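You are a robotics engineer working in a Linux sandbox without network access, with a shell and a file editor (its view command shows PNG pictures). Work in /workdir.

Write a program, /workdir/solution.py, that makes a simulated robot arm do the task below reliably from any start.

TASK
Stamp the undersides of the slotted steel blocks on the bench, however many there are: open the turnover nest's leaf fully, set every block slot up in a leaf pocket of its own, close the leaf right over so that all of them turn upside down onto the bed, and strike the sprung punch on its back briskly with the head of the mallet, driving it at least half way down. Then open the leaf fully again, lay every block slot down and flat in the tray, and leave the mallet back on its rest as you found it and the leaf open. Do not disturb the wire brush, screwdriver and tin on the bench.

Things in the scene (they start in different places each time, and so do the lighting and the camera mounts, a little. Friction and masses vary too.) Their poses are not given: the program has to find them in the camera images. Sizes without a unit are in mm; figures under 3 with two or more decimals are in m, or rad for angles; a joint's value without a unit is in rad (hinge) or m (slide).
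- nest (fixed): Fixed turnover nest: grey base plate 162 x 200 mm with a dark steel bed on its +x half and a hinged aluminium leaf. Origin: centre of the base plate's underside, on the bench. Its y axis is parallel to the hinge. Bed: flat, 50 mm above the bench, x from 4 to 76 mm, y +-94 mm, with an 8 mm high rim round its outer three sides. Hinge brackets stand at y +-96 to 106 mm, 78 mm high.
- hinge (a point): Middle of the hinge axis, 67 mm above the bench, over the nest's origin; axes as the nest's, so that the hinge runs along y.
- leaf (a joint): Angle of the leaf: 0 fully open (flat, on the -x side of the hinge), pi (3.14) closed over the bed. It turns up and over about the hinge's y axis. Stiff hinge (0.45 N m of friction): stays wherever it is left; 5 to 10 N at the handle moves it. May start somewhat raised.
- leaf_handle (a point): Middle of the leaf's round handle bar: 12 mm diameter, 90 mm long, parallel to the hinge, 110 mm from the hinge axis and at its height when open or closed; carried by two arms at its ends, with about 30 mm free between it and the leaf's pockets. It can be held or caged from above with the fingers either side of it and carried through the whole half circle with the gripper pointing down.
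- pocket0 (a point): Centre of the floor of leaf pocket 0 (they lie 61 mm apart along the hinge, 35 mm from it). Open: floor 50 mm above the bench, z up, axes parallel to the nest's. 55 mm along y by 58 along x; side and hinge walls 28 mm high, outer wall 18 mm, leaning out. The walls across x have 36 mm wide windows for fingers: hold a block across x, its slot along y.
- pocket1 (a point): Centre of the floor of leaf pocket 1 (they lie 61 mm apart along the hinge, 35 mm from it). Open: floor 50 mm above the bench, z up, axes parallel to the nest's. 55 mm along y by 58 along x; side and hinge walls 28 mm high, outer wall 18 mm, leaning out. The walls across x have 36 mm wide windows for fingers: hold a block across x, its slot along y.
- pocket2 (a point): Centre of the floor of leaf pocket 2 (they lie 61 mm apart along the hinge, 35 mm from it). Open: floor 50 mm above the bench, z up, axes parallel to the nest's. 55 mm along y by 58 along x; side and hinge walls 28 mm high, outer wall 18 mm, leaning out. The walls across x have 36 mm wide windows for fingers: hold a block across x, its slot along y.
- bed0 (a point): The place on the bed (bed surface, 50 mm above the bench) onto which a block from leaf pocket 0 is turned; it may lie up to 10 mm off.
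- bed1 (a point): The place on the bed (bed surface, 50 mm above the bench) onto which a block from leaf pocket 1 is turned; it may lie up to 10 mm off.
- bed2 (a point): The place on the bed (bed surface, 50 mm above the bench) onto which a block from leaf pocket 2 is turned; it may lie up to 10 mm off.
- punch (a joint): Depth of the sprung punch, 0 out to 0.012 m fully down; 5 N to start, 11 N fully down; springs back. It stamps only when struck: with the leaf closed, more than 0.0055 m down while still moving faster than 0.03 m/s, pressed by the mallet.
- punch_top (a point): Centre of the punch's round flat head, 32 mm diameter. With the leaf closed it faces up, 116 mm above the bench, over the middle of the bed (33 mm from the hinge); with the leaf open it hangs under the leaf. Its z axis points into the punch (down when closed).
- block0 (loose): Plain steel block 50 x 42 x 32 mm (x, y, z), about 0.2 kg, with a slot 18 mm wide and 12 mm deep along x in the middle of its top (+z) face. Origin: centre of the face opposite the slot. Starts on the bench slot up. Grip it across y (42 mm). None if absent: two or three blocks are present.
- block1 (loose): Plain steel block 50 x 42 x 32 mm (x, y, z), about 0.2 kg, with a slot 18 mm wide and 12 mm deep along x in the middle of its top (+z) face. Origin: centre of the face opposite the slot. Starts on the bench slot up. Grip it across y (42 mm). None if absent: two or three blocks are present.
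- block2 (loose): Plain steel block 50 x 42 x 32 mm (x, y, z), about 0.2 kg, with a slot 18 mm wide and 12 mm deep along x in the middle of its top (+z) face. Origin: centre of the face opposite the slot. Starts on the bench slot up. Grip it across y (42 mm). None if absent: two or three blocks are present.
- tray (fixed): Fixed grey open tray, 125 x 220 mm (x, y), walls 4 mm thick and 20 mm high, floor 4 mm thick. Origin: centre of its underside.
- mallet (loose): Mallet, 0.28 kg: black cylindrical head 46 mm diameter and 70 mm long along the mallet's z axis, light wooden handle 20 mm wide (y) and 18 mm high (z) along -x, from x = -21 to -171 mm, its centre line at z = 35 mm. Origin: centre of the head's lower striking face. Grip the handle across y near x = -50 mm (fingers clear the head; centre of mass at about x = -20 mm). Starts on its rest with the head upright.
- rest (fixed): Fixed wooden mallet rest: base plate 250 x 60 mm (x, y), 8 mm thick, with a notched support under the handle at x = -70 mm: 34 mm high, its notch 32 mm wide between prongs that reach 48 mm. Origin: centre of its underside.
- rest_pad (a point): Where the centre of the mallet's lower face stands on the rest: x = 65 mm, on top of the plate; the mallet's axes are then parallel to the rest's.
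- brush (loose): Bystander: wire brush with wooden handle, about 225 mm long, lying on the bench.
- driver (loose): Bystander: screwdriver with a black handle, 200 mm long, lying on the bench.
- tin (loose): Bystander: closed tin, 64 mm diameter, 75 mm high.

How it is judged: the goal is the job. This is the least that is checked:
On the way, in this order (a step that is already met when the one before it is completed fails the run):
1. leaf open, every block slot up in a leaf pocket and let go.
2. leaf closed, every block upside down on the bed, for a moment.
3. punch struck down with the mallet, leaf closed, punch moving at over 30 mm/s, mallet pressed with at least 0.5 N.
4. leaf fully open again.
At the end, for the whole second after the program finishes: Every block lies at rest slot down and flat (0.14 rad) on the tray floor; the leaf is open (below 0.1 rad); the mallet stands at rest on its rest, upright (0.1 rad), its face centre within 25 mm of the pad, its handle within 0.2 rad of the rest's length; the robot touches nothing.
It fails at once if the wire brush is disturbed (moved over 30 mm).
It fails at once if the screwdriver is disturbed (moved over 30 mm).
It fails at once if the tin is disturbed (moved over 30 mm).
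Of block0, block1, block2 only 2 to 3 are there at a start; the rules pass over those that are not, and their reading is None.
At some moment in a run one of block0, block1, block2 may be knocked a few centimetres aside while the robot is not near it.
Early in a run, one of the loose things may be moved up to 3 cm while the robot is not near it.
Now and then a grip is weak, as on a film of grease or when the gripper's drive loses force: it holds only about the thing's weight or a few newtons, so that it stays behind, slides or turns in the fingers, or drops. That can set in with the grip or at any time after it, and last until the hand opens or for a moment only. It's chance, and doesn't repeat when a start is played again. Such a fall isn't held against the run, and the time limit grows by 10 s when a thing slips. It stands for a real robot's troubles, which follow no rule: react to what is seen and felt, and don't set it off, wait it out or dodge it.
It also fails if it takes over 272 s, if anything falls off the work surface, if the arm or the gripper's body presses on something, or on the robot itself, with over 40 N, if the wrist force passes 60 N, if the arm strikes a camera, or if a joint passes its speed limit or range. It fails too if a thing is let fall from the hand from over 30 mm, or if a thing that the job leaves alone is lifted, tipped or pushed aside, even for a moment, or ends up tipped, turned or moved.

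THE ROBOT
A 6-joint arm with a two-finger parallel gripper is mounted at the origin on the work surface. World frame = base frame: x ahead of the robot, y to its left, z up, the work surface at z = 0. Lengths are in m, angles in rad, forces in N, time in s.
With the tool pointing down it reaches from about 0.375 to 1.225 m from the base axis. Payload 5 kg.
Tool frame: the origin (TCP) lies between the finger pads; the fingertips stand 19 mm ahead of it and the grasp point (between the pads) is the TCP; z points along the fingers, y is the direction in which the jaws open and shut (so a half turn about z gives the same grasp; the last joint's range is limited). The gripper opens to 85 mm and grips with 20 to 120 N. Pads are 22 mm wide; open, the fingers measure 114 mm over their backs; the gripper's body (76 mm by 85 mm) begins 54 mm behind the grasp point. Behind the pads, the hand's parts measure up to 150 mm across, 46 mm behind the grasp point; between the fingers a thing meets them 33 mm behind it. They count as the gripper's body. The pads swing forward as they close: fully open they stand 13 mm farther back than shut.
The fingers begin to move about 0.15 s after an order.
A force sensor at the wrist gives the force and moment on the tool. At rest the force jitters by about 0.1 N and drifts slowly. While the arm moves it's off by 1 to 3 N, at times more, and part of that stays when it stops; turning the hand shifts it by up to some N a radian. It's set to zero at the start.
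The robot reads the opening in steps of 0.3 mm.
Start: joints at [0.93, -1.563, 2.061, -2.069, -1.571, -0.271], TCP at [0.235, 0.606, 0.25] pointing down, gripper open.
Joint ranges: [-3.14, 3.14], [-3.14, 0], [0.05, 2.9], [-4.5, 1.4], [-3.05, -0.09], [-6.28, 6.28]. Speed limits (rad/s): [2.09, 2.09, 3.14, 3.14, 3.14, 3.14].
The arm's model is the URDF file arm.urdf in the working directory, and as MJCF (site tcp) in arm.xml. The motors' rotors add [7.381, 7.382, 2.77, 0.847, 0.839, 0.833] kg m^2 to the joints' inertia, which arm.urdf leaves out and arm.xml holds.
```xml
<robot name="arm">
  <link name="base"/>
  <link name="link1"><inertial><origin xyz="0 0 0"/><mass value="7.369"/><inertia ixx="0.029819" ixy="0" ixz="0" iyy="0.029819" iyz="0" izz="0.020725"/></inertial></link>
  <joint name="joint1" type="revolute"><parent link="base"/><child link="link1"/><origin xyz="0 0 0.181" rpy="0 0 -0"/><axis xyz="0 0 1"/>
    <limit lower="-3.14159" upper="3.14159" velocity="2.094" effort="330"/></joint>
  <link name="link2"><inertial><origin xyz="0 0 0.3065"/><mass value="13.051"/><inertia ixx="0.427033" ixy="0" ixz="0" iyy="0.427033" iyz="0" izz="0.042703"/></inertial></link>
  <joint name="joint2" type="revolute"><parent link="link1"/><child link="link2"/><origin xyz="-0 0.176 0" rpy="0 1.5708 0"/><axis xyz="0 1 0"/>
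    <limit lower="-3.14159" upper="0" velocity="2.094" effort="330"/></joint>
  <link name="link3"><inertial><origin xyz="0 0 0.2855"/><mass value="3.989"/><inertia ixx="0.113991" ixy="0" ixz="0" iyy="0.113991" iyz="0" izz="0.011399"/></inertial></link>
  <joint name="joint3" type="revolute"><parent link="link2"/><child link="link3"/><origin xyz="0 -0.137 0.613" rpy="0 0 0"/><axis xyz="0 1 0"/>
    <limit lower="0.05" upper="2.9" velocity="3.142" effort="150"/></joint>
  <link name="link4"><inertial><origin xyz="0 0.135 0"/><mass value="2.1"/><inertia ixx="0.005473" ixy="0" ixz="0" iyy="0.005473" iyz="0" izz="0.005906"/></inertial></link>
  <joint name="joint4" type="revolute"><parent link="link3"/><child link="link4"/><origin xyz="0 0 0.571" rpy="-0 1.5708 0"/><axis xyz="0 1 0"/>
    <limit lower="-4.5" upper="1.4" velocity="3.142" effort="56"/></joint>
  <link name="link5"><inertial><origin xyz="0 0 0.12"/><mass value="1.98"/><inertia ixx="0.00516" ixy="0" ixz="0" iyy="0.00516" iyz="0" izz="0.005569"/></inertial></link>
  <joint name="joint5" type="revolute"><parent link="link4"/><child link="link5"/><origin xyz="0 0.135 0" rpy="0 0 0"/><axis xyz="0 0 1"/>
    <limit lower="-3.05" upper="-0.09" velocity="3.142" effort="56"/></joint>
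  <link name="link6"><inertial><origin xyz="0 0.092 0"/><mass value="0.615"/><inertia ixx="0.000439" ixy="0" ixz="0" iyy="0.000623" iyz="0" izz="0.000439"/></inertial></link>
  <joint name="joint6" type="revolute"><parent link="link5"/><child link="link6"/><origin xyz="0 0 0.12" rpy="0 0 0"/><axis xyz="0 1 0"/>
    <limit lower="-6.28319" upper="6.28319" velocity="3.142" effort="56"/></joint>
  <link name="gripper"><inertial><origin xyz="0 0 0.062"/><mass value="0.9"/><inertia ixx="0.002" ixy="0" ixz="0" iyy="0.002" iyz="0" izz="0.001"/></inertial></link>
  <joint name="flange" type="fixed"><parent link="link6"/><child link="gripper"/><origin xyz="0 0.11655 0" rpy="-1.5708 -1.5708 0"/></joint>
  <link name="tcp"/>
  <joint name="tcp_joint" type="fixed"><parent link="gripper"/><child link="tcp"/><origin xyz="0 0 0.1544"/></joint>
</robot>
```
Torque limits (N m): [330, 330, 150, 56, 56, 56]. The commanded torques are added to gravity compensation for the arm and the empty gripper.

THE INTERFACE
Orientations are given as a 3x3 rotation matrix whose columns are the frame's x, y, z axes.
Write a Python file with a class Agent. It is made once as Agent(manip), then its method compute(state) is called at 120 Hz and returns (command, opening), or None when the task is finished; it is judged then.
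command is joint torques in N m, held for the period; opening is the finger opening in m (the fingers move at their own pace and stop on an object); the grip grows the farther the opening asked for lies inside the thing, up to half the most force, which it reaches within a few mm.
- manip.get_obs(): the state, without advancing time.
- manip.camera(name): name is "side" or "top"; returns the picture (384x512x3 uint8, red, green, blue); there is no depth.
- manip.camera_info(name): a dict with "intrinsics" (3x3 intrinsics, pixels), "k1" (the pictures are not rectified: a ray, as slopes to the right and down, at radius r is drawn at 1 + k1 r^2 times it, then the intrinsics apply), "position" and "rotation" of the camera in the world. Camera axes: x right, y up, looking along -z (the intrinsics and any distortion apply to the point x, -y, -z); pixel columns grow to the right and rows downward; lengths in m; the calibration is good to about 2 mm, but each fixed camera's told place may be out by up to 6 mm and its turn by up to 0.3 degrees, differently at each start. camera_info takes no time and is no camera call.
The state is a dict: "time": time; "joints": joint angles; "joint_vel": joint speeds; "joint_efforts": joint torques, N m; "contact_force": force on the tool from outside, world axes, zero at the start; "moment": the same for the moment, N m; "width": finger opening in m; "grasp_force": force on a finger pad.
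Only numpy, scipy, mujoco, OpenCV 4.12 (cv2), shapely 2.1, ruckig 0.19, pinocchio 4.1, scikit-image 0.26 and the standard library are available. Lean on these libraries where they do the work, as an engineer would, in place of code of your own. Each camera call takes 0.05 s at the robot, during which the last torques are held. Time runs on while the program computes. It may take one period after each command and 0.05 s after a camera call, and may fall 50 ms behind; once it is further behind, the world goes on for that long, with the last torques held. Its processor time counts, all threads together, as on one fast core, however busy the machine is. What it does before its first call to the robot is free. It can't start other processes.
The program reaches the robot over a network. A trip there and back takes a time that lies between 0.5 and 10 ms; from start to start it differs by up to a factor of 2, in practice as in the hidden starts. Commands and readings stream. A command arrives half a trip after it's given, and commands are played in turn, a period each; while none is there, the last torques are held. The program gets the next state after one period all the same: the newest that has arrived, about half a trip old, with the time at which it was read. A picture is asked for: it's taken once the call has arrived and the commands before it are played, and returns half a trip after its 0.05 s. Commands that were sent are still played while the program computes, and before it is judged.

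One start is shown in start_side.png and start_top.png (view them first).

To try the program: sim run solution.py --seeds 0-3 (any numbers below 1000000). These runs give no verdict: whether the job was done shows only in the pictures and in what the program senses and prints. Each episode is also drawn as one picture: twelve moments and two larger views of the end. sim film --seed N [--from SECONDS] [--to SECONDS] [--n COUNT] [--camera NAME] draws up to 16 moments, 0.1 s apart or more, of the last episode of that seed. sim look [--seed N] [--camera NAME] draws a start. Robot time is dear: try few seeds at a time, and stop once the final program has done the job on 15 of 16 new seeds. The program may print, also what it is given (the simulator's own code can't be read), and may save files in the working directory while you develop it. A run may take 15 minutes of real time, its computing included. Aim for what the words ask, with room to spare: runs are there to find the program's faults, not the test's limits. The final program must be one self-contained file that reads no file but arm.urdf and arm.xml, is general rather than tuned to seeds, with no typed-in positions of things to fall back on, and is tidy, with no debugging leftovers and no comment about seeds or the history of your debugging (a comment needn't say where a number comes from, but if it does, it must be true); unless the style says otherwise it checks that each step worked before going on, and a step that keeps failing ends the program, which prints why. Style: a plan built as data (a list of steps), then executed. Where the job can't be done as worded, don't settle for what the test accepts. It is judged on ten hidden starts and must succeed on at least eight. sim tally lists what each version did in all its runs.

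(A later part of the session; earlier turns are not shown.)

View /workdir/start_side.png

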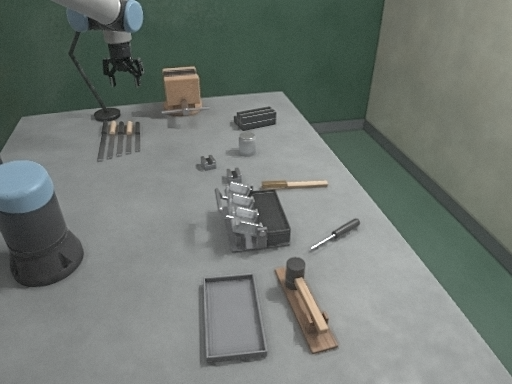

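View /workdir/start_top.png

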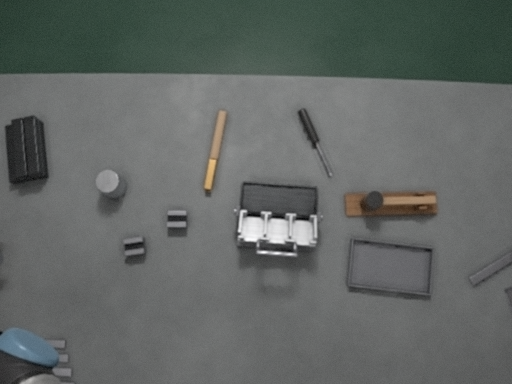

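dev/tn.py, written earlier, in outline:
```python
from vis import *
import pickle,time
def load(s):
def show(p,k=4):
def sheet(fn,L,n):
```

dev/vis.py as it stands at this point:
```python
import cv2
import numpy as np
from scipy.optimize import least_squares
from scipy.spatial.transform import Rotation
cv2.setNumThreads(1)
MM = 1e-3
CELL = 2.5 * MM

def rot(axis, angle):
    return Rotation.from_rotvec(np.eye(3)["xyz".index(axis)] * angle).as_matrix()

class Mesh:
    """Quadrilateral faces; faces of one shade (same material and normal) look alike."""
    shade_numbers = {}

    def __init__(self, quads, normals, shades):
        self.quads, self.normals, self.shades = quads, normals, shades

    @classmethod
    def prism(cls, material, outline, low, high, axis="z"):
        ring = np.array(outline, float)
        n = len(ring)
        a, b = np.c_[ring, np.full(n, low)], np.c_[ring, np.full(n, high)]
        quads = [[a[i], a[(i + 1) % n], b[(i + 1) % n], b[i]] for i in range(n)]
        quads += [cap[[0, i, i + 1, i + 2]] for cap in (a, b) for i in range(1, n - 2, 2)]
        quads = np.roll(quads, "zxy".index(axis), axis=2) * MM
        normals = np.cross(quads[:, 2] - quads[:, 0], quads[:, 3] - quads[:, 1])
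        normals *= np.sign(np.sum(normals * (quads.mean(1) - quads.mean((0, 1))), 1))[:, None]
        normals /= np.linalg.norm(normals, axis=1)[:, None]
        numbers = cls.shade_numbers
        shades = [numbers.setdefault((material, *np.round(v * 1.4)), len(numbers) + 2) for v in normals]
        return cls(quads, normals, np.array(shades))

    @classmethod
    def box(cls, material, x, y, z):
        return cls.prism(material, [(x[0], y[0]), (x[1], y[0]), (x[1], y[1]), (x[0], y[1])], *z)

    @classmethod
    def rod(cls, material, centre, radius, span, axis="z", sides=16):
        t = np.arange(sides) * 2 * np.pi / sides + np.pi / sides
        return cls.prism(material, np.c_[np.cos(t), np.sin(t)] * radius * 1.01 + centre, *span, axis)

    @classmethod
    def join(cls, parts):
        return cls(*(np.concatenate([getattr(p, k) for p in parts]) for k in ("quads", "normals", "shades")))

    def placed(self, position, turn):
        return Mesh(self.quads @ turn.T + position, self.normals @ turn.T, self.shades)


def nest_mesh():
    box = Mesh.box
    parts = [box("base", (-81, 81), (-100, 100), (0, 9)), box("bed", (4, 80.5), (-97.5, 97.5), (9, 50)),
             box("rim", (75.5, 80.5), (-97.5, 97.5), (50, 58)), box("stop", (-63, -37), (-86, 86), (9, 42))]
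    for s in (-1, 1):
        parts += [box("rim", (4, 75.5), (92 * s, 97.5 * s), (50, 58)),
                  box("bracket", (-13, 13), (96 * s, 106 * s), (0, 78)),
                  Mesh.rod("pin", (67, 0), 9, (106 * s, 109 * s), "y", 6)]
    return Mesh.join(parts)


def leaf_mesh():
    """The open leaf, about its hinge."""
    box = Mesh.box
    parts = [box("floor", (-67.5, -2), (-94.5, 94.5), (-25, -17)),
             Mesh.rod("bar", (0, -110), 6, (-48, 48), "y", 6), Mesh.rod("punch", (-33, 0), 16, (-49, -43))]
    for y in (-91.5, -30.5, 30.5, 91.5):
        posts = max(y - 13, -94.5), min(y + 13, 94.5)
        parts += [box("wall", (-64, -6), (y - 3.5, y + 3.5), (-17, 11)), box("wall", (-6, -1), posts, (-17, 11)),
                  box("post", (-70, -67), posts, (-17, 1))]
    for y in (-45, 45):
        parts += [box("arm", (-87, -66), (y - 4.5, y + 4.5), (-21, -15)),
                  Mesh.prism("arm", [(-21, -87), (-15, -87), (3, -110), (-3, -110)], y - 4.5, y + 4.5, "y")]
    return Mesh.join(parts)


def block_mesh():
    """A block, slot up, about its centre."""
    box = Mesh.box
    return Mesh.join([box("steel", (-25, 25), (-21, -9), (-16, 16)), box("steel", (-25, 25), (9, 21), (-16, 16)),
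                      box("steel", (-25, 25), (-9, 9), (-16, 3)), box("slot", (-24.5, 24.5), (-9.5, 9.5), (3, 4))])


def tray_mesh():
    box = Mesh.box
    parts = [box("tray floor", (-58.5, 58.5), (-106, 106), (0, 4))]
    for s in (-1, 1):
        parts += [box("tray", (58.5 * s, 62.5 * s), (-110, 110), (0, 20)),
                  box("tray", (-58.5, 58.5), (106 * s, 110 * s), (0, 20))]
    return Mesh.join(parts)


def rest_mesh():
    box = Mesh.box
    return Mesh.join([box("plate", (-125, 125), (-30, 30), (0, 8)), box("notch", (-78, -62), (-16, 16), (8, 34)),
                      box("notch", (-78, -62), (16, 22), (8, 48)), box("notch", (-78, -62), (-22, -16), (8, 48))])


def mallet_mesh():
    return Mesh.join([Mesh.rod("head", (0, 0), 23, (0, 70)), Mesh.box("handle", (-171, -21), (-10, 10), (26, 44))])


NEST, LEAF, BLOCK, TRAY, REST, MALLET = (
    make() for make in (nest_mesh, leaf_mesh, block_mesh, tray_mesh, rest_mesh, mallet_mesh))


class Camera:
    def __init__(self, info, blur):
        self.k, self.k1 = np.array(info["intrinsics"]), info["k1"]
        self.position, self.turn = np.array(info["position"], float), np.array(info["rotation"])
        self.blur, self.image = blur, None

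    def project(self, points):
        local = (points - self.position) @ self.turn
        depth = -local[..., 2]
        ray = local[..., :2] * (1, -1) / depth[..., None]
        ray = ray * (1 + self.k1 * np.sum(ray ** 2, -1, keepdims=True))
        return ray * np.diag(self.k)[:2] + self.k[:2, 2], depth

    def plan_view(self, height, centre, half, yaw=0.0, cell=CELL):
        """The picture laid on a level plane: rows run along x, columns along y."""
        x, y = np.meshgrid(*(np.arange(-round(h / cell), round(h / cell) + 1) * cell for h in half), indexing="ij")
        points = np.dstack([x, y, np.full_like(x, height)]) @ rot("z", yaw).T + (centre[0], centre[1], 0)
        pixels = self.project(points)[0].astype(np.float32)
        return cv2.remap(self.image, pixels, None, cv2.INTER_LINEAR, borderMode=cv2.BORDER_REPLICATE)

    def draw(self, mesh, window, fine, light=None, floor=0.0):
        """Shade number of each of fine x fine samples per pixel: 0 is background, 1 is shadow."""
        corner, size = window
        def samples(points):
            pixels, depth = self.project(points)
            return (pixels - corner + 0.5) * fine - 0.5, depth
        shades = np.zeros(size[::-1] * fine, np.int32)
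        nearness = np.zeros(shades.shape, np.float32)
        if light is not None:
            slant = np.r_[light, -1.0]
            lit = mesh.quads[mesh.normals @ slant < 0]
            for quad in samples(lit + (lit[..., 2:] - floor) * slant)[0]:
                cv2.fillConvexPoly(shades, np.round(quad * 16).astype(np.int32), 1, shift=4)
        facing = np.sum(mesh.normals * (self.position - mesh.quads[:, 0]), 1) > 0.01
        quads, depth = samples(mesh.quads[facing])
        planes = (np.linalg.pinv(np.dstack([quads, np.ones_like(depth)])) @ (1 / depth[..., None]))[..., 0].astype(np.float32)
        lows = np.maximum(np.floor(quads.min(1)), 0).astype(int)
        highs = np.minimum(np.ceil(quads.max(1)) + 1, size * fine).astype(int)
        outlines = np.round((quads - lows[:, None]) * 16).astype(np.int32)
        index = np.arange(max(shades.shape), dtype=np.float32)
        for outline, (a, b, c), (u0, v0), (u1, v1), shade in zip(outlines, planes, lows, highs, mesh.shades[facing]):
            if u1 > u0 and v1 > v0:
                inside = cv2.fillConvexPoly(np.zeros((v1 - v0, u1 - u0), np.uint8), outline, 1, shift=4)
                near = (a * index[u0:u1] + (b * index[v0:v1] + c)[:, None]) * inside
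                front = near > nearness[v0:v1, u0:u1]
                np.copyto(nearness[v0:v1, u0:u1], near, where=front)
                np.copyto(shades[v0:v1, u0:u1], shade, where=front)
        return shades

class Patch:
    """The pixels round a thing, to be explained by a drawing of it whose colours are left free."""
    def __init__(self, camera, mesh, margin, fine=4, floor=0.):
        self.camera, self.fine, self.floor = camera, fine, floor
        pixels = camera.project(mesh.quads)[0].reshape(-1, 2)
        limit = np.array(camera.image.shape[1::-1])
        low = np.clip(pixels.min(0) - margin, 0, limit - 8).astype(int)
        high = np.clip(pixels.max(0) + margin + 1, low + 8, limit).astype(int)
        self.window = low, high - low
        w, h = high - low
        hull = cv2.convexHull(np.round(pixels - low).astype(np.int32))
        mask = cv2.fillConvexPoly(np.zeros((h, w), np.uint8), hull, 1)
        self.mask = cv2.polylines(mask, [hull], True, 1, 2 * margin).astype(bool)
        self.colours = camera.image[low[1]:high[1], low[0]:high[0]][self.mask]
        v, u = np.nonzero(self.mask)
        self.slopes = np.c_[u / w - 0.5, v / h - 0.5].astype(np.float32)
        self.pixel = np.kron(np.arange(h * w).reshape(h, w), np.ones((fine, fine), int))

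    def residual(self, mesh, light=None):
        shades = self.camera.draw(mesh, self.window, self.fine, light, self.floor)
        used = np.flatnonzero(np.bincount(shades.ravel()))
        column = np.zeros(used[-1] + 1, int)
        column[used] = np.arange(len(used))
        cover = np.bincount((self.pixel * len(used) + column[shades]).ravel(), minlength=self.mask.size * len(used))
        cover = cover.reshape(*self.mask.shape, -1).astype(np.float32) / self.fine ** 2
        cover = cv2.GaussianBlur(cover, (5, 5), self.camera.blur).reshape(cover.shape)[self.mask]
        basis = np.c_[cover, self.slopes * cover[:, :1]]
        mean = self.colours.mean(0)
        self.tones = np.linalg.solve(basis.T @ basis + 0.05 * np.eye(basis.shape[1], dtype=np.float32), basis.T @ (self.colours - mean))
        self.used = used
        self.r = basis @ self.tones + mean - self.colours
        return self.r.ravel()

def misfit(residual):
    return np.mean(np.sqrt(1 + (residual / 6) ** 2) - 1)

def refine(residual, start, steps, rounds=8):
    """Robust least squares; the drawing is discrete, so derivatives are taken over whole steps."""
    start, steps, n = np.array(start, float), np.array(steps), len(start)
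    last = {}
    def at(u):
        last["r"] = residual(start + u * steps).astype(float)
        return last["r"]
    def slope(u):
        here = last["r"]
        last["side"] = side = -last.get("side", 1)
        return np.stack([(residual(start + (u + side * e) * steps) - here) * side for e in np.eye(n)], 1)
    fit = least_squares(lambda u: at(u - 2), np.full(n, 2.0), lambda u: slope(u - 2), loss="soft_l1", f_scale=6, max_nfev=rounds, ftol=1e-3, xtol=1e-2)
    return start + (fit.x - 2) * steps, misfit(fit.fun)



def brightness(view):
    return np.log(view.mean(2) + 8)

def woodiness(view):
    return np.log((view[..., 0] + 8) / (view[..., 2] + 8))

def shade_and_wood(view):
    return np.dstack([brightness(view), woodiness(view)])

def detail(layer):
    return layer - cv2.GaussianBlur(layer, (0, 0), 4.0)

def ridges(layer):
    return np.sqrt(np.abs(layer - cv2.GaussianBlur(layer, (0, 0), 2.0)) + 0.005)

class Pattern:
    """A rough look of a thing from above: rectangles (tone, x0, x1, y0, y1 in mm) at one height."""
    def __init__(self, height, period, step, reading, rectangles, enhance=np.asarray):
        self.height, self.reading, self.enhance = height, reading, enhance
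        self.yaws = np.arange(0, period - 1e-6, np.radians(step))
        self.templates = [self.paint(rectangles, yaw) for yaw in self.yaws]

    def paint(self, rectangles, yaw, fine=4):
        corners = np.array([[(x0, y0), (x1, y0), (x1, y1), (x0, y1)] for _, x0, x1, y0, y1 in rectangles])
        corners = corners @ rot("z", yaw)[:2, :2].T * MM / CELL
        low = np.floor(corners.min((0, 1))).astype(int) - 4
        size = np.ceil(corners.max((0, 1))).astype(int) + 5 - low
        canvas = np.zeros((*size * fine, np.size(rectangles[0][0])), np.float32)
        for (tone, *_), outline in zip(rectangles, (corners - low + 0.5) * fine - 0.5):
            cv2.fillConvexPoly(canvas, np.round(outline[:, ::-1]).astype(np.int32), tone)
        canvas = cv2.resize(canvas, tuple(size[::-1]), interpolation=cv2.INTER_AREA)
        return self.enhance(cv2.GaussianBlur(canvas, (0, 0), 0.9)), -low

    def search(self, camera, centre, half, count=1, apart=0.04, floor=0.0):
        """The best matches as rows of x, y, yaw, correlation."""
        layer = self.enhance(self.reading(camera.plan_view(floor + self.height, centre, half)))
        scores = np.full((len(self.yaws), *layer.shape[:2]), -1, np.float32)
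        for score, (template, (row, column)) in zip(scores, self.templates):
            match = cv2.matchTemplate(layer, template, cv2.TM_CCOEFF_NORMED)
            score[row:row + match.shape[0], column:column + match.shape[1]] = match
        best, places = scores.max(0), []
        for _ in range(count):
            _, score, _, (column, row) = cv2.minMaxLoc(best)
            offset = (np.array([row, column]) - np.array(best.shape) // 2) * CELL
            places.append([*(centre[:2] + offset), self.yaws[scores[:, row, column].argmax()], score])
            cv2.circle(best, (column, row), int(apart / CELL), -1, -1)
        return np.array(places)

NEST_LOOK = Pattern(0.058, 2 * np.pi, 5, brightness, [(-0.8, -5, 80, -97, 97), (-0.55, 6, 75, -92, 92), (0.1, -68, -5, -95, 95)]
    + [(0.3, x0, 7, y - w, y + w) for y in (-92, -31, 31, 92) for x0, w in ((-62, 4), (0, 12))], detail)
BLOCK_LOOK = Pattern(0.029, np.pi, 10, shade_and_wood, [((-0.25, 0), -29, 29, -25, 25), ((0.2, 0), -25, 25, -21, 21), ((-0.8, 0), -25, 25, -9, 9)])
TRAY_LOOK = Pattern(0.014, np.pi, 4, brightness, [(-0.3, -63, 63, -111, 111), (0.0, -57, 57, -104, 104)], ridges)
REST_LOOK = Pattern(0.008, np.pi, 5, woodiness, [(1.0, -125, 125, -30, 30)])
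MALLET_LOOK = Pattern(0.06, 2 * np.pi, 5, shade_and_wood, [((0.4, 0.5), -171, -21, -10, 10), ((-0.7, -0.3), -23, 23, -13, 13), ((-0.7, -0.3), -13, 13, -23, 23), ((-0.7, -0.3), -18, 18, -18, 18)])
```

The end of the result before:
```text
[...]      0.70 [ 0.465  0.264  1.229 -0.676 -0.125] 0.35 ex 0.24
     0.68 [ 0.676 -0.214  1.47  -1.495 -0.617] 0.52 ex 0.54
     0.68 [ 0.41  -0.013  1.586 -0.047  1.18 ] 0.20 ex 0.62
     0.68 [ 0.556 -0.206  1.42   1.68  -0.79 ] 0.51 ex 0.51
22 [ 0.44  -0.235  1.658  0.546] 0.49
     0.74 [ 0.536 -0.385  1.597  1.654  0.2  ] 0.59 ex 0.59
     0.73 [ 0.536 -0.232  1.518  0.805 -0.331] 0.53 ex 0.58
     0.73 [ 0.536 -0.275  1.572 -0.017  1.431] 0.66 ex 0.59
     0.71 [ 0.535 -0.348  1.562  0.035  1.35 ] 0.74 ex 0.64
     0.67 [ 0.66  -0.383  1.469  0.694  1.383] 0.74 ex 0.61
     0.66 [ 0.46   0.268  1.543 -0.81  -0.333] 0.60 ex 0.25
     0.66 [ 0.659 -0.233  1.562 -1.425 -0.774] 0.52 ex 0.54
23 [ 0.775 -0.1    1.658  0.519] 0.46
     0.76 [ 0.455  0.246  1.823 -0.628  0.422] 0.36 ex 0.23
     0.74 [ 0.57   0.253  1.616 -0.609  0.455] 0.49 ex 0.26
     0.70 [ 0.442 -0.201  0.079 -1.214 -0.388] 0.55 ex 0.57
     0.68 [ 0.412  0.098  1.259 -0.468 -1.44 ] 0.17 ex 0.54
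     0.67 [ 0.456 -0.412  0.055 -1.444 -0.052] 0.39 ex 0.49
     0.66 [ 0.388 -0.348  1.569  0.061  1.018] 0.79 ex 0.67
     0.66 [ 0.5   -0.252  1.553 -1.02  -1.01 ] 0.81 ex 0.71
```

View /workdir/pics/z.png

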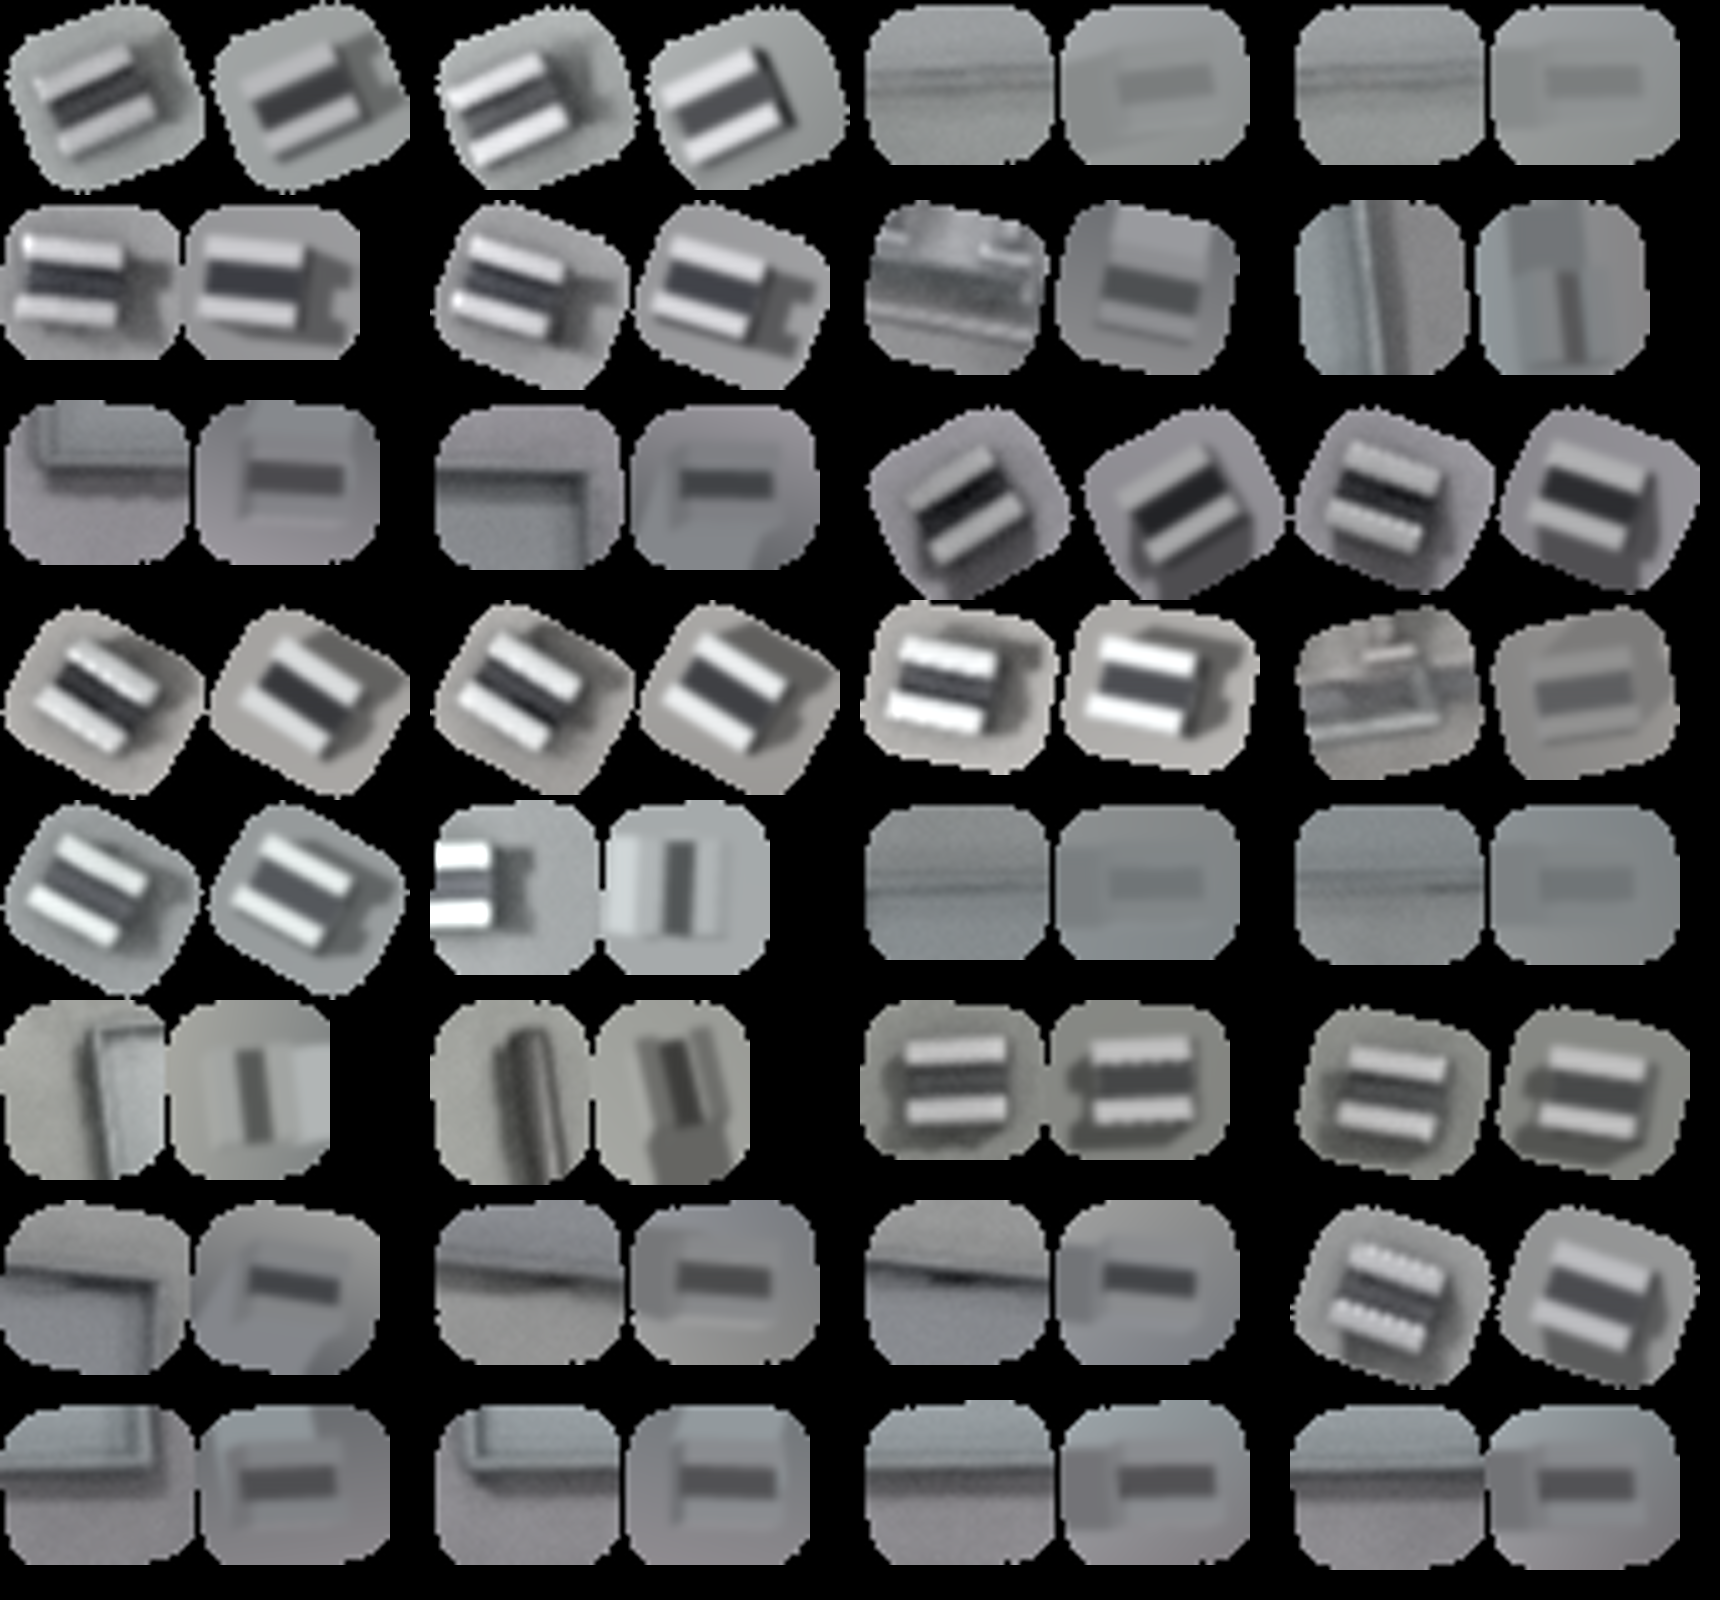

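```bash
cd /workdir; python - <<'E'
s=open('dev/vis.py').read()
s=s.replace('''        return self.enhance(cv2.GaussianBlur(canvas, (0, 0), 0.9)), -low''','''        canvas = self.enhance(cv2.GaussianBlur(canvas, (0, 0), 0.9))
        mask = np.zeros(size, np.uint8)
        cv2.fillConvexPoly(mask, cv2.convexHull(np.round(corners - low).reshape(-1, 2)[:, ::-1].astype(np.int32)), 1)
        mask = cv2.dilate(mask, np.ones((7, 7))).astype(np.float32)
        canvas[mask > 0] -= canvas[mask > 0].mean(0)
        canvas[mask == 0] = 0
        return canvas / np.linalg.norm(canvas), mask, -low''')
s=s.replace('''        for score, (template, (row, column)) in zip(scores, self.templates):
            match = cv2.matchTemplate(layer, template, cv2.TM_CCOEFF_NORMED)
''','''        power = (np.atleast_3d(layer) ** 2).sum(2) + self.noise ** 2
        for score, (template, mask, (row, column)) in zip(scores, self.templates):
            match = cv2.matchTemplate(layer, template, cv2.TM_CCORR) / np.sqrt(cv2.matchTemplate(power, mask, cv2.TM_CCORR))
''').replace("enhance=np.asarray):","enhance=detail, noise=0.05):\n        self.noise=noise")
s=s.replace('''    return np.sqrt(np.abs(layer - cv2.GaussianBlur(layer, (0, 0), 2.0)) + 0.005)''','''    return detail(np.sqrt(np.abs(layer - cv2.GaussianBlur(layer, (0, 0), 2.0)) + 0.005))''')
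s=s.replace("-57, 57, -104, 104)], ridges)","-57, 57, -104, 104)], ridges, 0.01)")
open('dev/vis.py','w').write(s)
E
cat > dev/tc2.py <<'E'
from tn import *
np.set_printoptions(precision=3,suppress=True,linewidth=200)
c=np.array([.6,0.]); H=(.35,.6); N=[2,3,2,3,2,3,3,3,2,3,2,3,3,3,3,3,3,3,2,3,2,2,3,2]
C=[load(s)[0] for s in range(24)]
for sg in (2.5,4):
 for land,z,nz in ((.3,.031,.05),(.5,.031,.05),(.5,.031,.1),(.8,.031,.1)):
  B=Pattern(z,np.pi,10,shade_and_wood,[((-0.15, 0), -29, 29, -25, 25), ((land, 0), -25, 25, -21, 21), ((-0.6, 0), -25, 25, -9, 9)],lambda l:l-cv2.GaussianBlur(l,(0,0),sg),nz)
  lo=[];hi=[]
  for s in range(24):
    b=B.search(C[s],c,H,12,.05); k=(b[:,1]>.22)&(b[:,1]<.41)&(b[:,0]<.61)&(b[:,0]>.39)
    lo.append(b[k,3][N[s]-1] if k.sum()>=N[s] else 0); hi.append(b[~k,3].max())
  print(sg,land,nz,np.sort(lo)[:4],np.sort(hi)[-4:],np.min(np.array(lo)-hi))
for s in range(24):
    top=C[s];t=time.process_time()
    n=NEST_LOOK.search(top,c,H,2,.05);tr=TRAY_LOOK.search(top,c,H,2,.1);r=REST_LOOK.search(top,c,H,2,.15);m=MALLET_LOOK.search(top,c,H,2,.05)
    print(s,n[0],n[1,3].round(2),'|',tr[0],tr[1,3].round(2),'|',r[0],r[1,3].round(2),'|',m[0],m[1,3].round(2),round(time.process_time()-t,2))
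E
OMP_NUM_THREADS=1 python dev/tc2.py
```

```text
2.5 0.3 0.05 [0.67  0.707 0.709 0.726] [0.623 0.646 0.654 0.668] 0.10872453451156616
2.5 0.5 0.05 [0.691 0.705 0.721 0.722] [0.627 0.646 0.65  0.666] 0.12567007541656494
2.5 0.5 0.1 [0.594 0.624 0.632 0.641] [0.556 0.582 0.611 0.617] 0.09859716892242432
2.5 0.8 0.1 [0.588 0.623 0.623 0.637] [0.556 0.574 0.609 0.61 ] 0.10366278886795044
4 0.3 0.05 [0.724 0.743 0.751 0.756] [0.71  0.714 0.729 0.746] 0.026117146015167236
4 0.5 0.05 [0.751 0.77  0.777 0.78 ] [0.707 0.716 0.723 0.738] 0.06876808404922485
4 0.5 0.1 [0.682 0.723 0.739 0.739] [0.663 0.682 0.695 0.71 ] 0.06357842683792114
4 0.8 0.1 [0.674 0.736 0.739 0.753] [0.663 0.668 0.693 0.695] 0.09845763444900513
0 [0.583 0.005 6.109 0.549] 0.39 | [ 0.6   -0.312  0.     0.345] 0.3 | [ 0.45  -0.295  1.658  0.587] 0.33 | [0.86  0.138 5.934 0.466] 0.45 1.32
1 [0.57  0.05  0.175 0.696] 0.47 | [ 0.457 -0.285  0.14   0.365] 0.27 | [ 0.615 -0.29   1.484  0.486] 0.29 | [0.865 0.188 0.    0.559] 0.55 1.26
2 [0.573 0.007 6.109 0.666] 0.46 | [ 0.61  -0.295  0.07   0.477] 0.32 | [ 0.448 -0.283  1.658  0.521] 0.33 | [0.627 0.225 2.88  0.474] 0.46 1.32
3 [0.562 0.    0.    0.61 ] 0.44 | [ 0.595 -0.292  3.072  0.407] 0.33 | [ 0.455 -0.297  1.658  0.53 ] 0.33 | [0.62  0.212 2.967 0.48 ] 0.45 1.28
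4 [0.585 0.018 6.109 0.587] 0.38 | [ 0.448 -0.29   3.072  0.487] 0.27 | [ 0.61  -0.28   1.658  0.554] 0.31 | [0.873 0.16  0.    0.567] 0.53 1.25
5 [0.585 0.035 6.196 0.595] 0.36 | [ 0.6   -0.29   0.     0.355] 0.31 | [ 0.45  -0.3    1.658  0.569] 0.29 | [0.865 0.125 6.196 0.476] 0.44 1.29
6 [0.575 0.007 6.196 0.457] 0.32 | [ 0.622 -0.305  0.     0.552] 0.3 | [ 0.45  -0.295  1.658  0.571] 0.3 | [0.865 0.165 6.109 0.547] 0.48 1.24
7 [0.58  0.037 6.196 0.687] 0.5 | [ 0.61  -0.305  0.     0.532] 0.36 | [ 0.443 -0.283  1.571  0.545] 0.33 | [0.632 0.205 2.618 0.442] 0.41 1.25
8 [0.575 0.015 0.087 0.648] 0.43 | [ 0.622 -0.29   3.072  0.572] 0.37 | [ 0.438 -0.305  1.484  0.532] 0.3 | [0.615 0.2   2.967 0.511] 0.5 1.29
9 [0.595 0.007 0.087 0.632] 0.42 | [ 0.462 -0.28   0.14   0.312] 0.29 | [ 0.612 -0.283  1.571  0.543] 0.32 | [0.87  0.09  5.847 0.459] 0.46 1.33
10 [0.59  0.003 6.109 0.632] 0.44 | [ 0.735 -0.018  3.002  0.31 ] 0.31 | [ 0.605 -0.285  1.571  0.553] 0.3 | [0.867 0.118 5.847 0.533] 0.51 1.32
11 [0.555 0.018 6.109 0.605] 0.38 | [ 0.443 -0.29   0.     0.659] 0.3 | [ 0.617 -0.302  1.658  0.5  ] 0.28 | [0.845 0.14  5.847 0.484] 0.47 1.34
12 [0.568 0.045 6.196 0.587] 0.45 | [ 0.43  -0.273  0.07   0.421] 0.37 | [ 0.615 -0.278  1.658  0.5  ] 0.3 | [0.62  0.147 3.054 0.496] 0.48 1.37
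13 [0.593 0.04  6.196 0.634] 0.42 | [ 0.45  -0.285  0.     0.458] 0.32 | [ 0.61  -0.285  1.571  0.544] 0.3 | [0.63  0.233 2.705 0.478] 0.46 1.38
14 [0.585 0.013 0.175 0.655] 0.48 | [ 0.605 -0.275  0.     0.569] 0.42 | [ 0.448 -0.305  1.658  0.445] 0.27 | [0.627 0.23  2.793 0.538] 0.47 1.38
15 [0.58  0.037 6.109 0.619] 0.46 | [ 0.602 -0.275  0.14   0.498] 0.37 | [ 0.45  -0.283  1.571  0.456] 0.27 | [0.615 0.203 2.705 0.547] 0.48 1.39
16 [0.575 0.007 6.196 0.635] 0.47 | [ 0.43  -0.3    0.     0.431] 0.37 | [ 0.62  -0.305  1.571  0.515] 0.29 | [0.612 0.17  3.142 0.467] 0.46 1.33
17 [0.58  0.005 6.196 0.565] 0.35 | [ 0.602 -0.297  0.     0.475] 0.29 | [ 0.448 -0.278  1.484  0.537] 0.27 | [0.607 0.168 2.967 0.479] 0.47 1.35
18 [0.57  0.033 6.109 0.483] 0.33 | [ 0.462 -0.297  3.002  0.49 ] 0.3 | [ 0.605 -0.285  1.571  0.522] 0.29 | [0.61  0.212 2.967 0.551] 0.54 1.35
19 [0.578 0.048 6.109 0.661] 0.49 | [ 0.602 -0.295  0.     0.644] 0.4 | [ 0.455 -0.285  1.658  0.394] 0.28 | [0.875 0.135 6.021 0.499] 0.5 1.33
20 [0.565 0.01  0.    0.589] 0.42 | [ 0.617 -0.295  3.072  0.422] 0.31 | [ 0.448 -0.297  1.484  0.447] 0.3 | [0.615 0.18  3.054 0.501] 0.5 1.3
21 [0.59  0.03  6.109 0.677] 0.46 | [ 0.61  -0.29   3.002  0.462] 0.34 | [ 0.445 -0.29   1.571  0.531] 0.3 | [0.63  0.203 2.88  0.48 ] 0.44 1.26
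22 [ 0.57  -0.003  0.087  0.637] 0.48 | [ 0.602 -0.315  0.     0.572] 0.38 | [ 0.445 -0.3    1.571  0.568] 0.33 | [0.602 0.182 3.054 0.497] 0.47 1.29
23 [0.58  0.02  6.109 0.638] 0.48 | [ 0.445 -0.31   0.07   0.631] 0.31 | [ 0.598 -0.295  1.484  0.477] 0.29 | [0.625 0.233 2.793 0.509] 0.5 1.19
```

```bash
cd /workdir; python - <<'E'
s=open('dev/vis.py').read()
a=s.index("def brightness")
s=s[:a]+'''def brightness(view):
    return np.log(view.mean(2) + 8)


def woodiness(view):
    return np.log((view[..., 0] + 8) / (view[..., 2] + 8))


def shade_and_wood(view):
    return np.dstack([brightness(view), woodiness(view)])


def detail(layer, blur=2.5):
    return layer - cv2.GaussianBlur(layer, (0, 0), blur)


def ridges(layer):
    return np.sqrt(np.abs(detail(layer, 2.0)) + 0.005)


class Pattern:
    """The rough look of a thing from above: rectangles (tone, x0, x1, y0, y1 in mm) at one height."""

    def __init__(self, height, period, step, reading, enhance, rectangles):
        self.height, self.reading, self.enhance = height, reading, enhance
        self.yaws = np.arange(0, period - 1e-6, np.radians(step))
        self.templates = [self.paint(rectangles, yaw) for yaw in self.yaws]

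    def paint(self, rectangles, yaw, fine=4):
        corners = np.array([[(x0, y0), (x1, y0), (x1, y1), (x0, y1)] for _, x0, x1, y0, y1 in rectangles])
        corners = corners @ rot("z", yaw)[:2, :2].T * MM / CELL
        low = np.floor(corners.min((0, 1))).astype(int) - 4
        size = np.ceil(corners.max((0, 1))).astype(int) + 5 - low
        canvas = np.zeros((*size * fine, np.size(rectangles[0][0])), np.float32)
        for (tone, *_), outline in zip(rectangles, (corners - low + 0.5) * fine - 0.5):
            cv2.fillConvexPoly(canvas, np.round(outline[:, ::-1]).astype(np.int32), tone)
        canvas = cv2.resize(canvas, tuple(size[::-1]), interpolation=cv2.INTER_AREA)
        return self.enhance(cv2.GaussianBlur(canvas, (0, 0), 0.9)), -low

    def search(self, camera, centre, half, count=1, apart=0.04, floor=0.0):
        """The best matches as rows of x, y, yaw, correlation."""
        layer = self.enhance(self.reading(camera.plan_view(floor + self.height, centre, half)))
        scores = np.full((len(self.yaws), *layer.shape[:2]), -1, np.float32)
        for score, (template, (row, column)) in zip(scores, self.templates):
            match = cv2.matchTemplate(layer, template, cv2.TM_CCOEFF_NORMED)
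            score[row:row + match.shape[0], column:column + match.shape[1]] = match
        best, places = scores.max(0), []
        for _ in range(count):
            _, score, _, (column, row) = cv2.minMaxLoc(best)
            offset = (np.array([row, column]) - np.array(best.shape) // 2) * CELL
            places.append([*(centre[:2] + offset), self.yaws[scores[:, row, column].argmax()], score])
            cv2.circle(best, (column, row), int(apart / CELL), -1, -1)
        return np.array(places)


NEST_LOOK = Pattern(0.058, 2 * np.pi, 5, brightness, lambda layer: detail(layer, 4.0),
                    [(-0.8, -5, 80, -97, 97), (-0.55, 6, 75, -92, 92), (0.1, -68, -5, -95, 95)]
                    + [(0.3, x, 7, y - w, y + w) for y in (-92, -31, 31, 92) for x, w in ((-62, 4), (0, 12))])
BLOCK_LOOK = Pattern(0.031, np.pi, 10, shade_and_wood, detail,
                     [((-0.15, 0), -29, 29, -25, 25), ((0.5, 0), -25, 25, -21, 21), ((-0.6, 0), -25, 25, -9, 9)])
TRAY_LOOK = Pattern(0.014, np.pi, 4, brightness, ridges, [(-0.3, -63, 63, -111, 111), (0.0, -57, 57, -104, 104)])
REST_LOOK = Pattern(0.008, np.pi, 5, woodiness, np.asarray, [(1.0, -125, 125, -30, 30)])
HEAD_LOOK = Pattern(0.075, 1, 90, shade_and_wood, lambda l: detail(l,8),
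                    [((-0.7, -0.3), -x, x, -y, y) for x, y in ((23, 8), (19, 14), (14, 19), (8, 23))])
'''
open('dev/vis.py','w').write(s)
E
cat > dev/tc2.py <<'E'
from tn import *
np.set_printoptions(precision=3,suppress=True,linewidth=200)
c=np.array([.6,0.]); H=(.35,.6); N=[2,3,2,3,2,3,3,3,2,3,2,3,3,3,3,3,3,3,2,3,2,2,3,2]
for s in range(24):
    top=load(s)[0];t=time.process_time()
    b=BLOCK_LOOK.search(top,c,H,12,.05); k=(b[:,1]>.22)&(b[:,1]<.41)&(b[:,0]<.61)&(b[:,0]>.39)
    r=REST_LOOK.search(top,c,H,2,.15);m=HEAD_LOOK.search(top,c,H,3,.05)
    print(s,N[s],b[k,3],b[~k,3].max().round(2),r[0],m[0],m[1],round(time.process_time()-t,2))
E
OMP_NUM_THREADS=1 python dev/tc2.py
```

```text
0 2 [0.818 0.817] 0.52 [ 0.45  -0.295  1.658  0.857] [ 0.838 -0.075  0.     0.621] [0.35  0.398 0.    0.609] 0.35
1 3 [0.835 0.817 0.804] 0.4 [ 0.612 -0.29   1.484  0.822] [0.407 0.12  0.    0.632] [0.285 0.352 0.    0.61 ] 0.35
2 2 [0.802 0.797] 0.53 [ 0.448 -0.28   1.658  0.815] [0.85  0.535 0.    0.617] [0.588 0.503 0.    0.578] 0.34
3 3 [0.8   0.752 0.739] 0.54 [ 0.453 -0.295  1.658  0.854] [0.857 0.398 0.    0.566] [0.752 0.305 0.    0.552] 0.34
4 2 [0.817 0.799] 0.51 [ 0.61  -0.28   1.658  0.875] [ 0.347 -0.065  0.     0.641] [ 0.44  -0.31   0.     0.624] 0.35
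5 3 [0.806 0.803 0.764] 0.49 [ 0.45  -0.3    1.658  0.867] [0.292 0.39  0.    0.661] [0.67  0.362 0.    0.608] 0.35
6 3 [0.891 0.848 0.733] 0.46 [ 0.45  -0.295  1.658  0.863] [0.805 0.51  0.    0.661] [ 0.815 -0.372  0.     0.609] 0.38
7 3 [0.812 0.78  0.763] 0.63 [ 0.443 -0.283  1.571  0.814] [ 0.598 -0.328  0.     0.595] [0.867 0.29  0.    0.595] 0.38
8 2 [0.824 0.824] 0.52 [ 0.438 -0.305  1.484  0.852] [0.76  0.072 0.    0.627] [ 0.828 -0.09   0.     0.578] 0.37
9 3 [0.825 0.798 0.794] 0.48 [ 0.61  -0.283  1.658  0.8  ] [0.325 0.395 0.    0.695] [ 0.847 -0.113  0.     0.609] 0.38
10 2 [0.841 0.817] 0.42 [ 0.602 -0.283  1.658  0.822] [ 0.823 -0.1    0.     0.594] [ 0.892 -0.085  0.     0.565] 0.38
11 3 [0.844 0.83  0.806] 0.43 [ 0.617 -0.302  1.658  0.829] [ 0.44  -0.31   0.     0.584] [ 0.738 -0.033  0.     0.579] 0.38
12 3 [0.864 0.862 0.853] 0.62 [ 0.615 -0.275  1.658  0.842] [ 0.818 -0.048  0.     0.63 ] [ 0.557 -0.463  0.     0.579] 0.37
13 3 [0.871 0.858 0.842] 0.51 [ 0.61  -0.285  1.658  0.828] [0.46  0.505 0.    0.556] [0.65  0.378 0.    0.553] 0.37
14 3 [0.86  0.841 0.817] 0.62 [ 0.448 -0.305  1.658  0.812] [ 0.745 -0.288  0.     0.637] [ 0.598 -0.217  0.     0.563] 0.36
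15 3 [0.854 0.853 0.822] 0.62 [ 0.45  -0.283  1.658  0.8  ] [ 0.732 -0.328  0.     0.665] [ 0.593 -0.288  0.     0.639] 0.38
16 3 [0.814 0.798 0.791] 0.52 [ 0.62  -0.305  1.571  0.799] [ 0.3   -0.242  0.     0.617] [ 0.833 -0.06   0.     0.606] 0.38
17 3 [0.82  0.779 0.774] 0.54 [ 0.448 -0.278  1.484  0.865] [0.307 0.415 0.    0.69 ] [0.345 0.15  0.    0.646] 0.38
18 2 [0.818 0.746] 0.48 [ 0.602 -0.285  1.658  0.798] [0.82  0.09  0.    0.654] [ 0.82  -0.33   0.     0.638] 0.4
19 3 [0.856 0.847 0.825] 0.49 [ 0.457 -0.285  1.745  0.846] [ 0.843 -0.068  0.     0.617] [ 0.315 -0.425  0.     0.608] 0.38
20 2 [0.863 0.849] 0.46 [ 0.448 -0.297  1.484  0.826] [ 0.6   -0.312  0.     0.578] [0.672 0.475 0.    0.576] 0.37
21 2 [0.864 0.828] 0.6 [ 0.445 -0.29   1.658  0.805] [0.742 0.398 0.    0.615] [ 0.605 -0.223  0.     0.568] 0.37
22 3 [0.818 0.726 0.703] 0.57 [ 0.445 -0.3    1.571  0.798] [ 0.387 -0.088  0.     0.578] [0.752 0.405 0.    0.559] 0.35
23 2 [0.836 0.816] 0.6 [ 0.598 -0.295  1.484  0.838] [ 0.82  -0.333  0.     0.601] [ 0.772 -0.005  0.     0.588] 0.33
```

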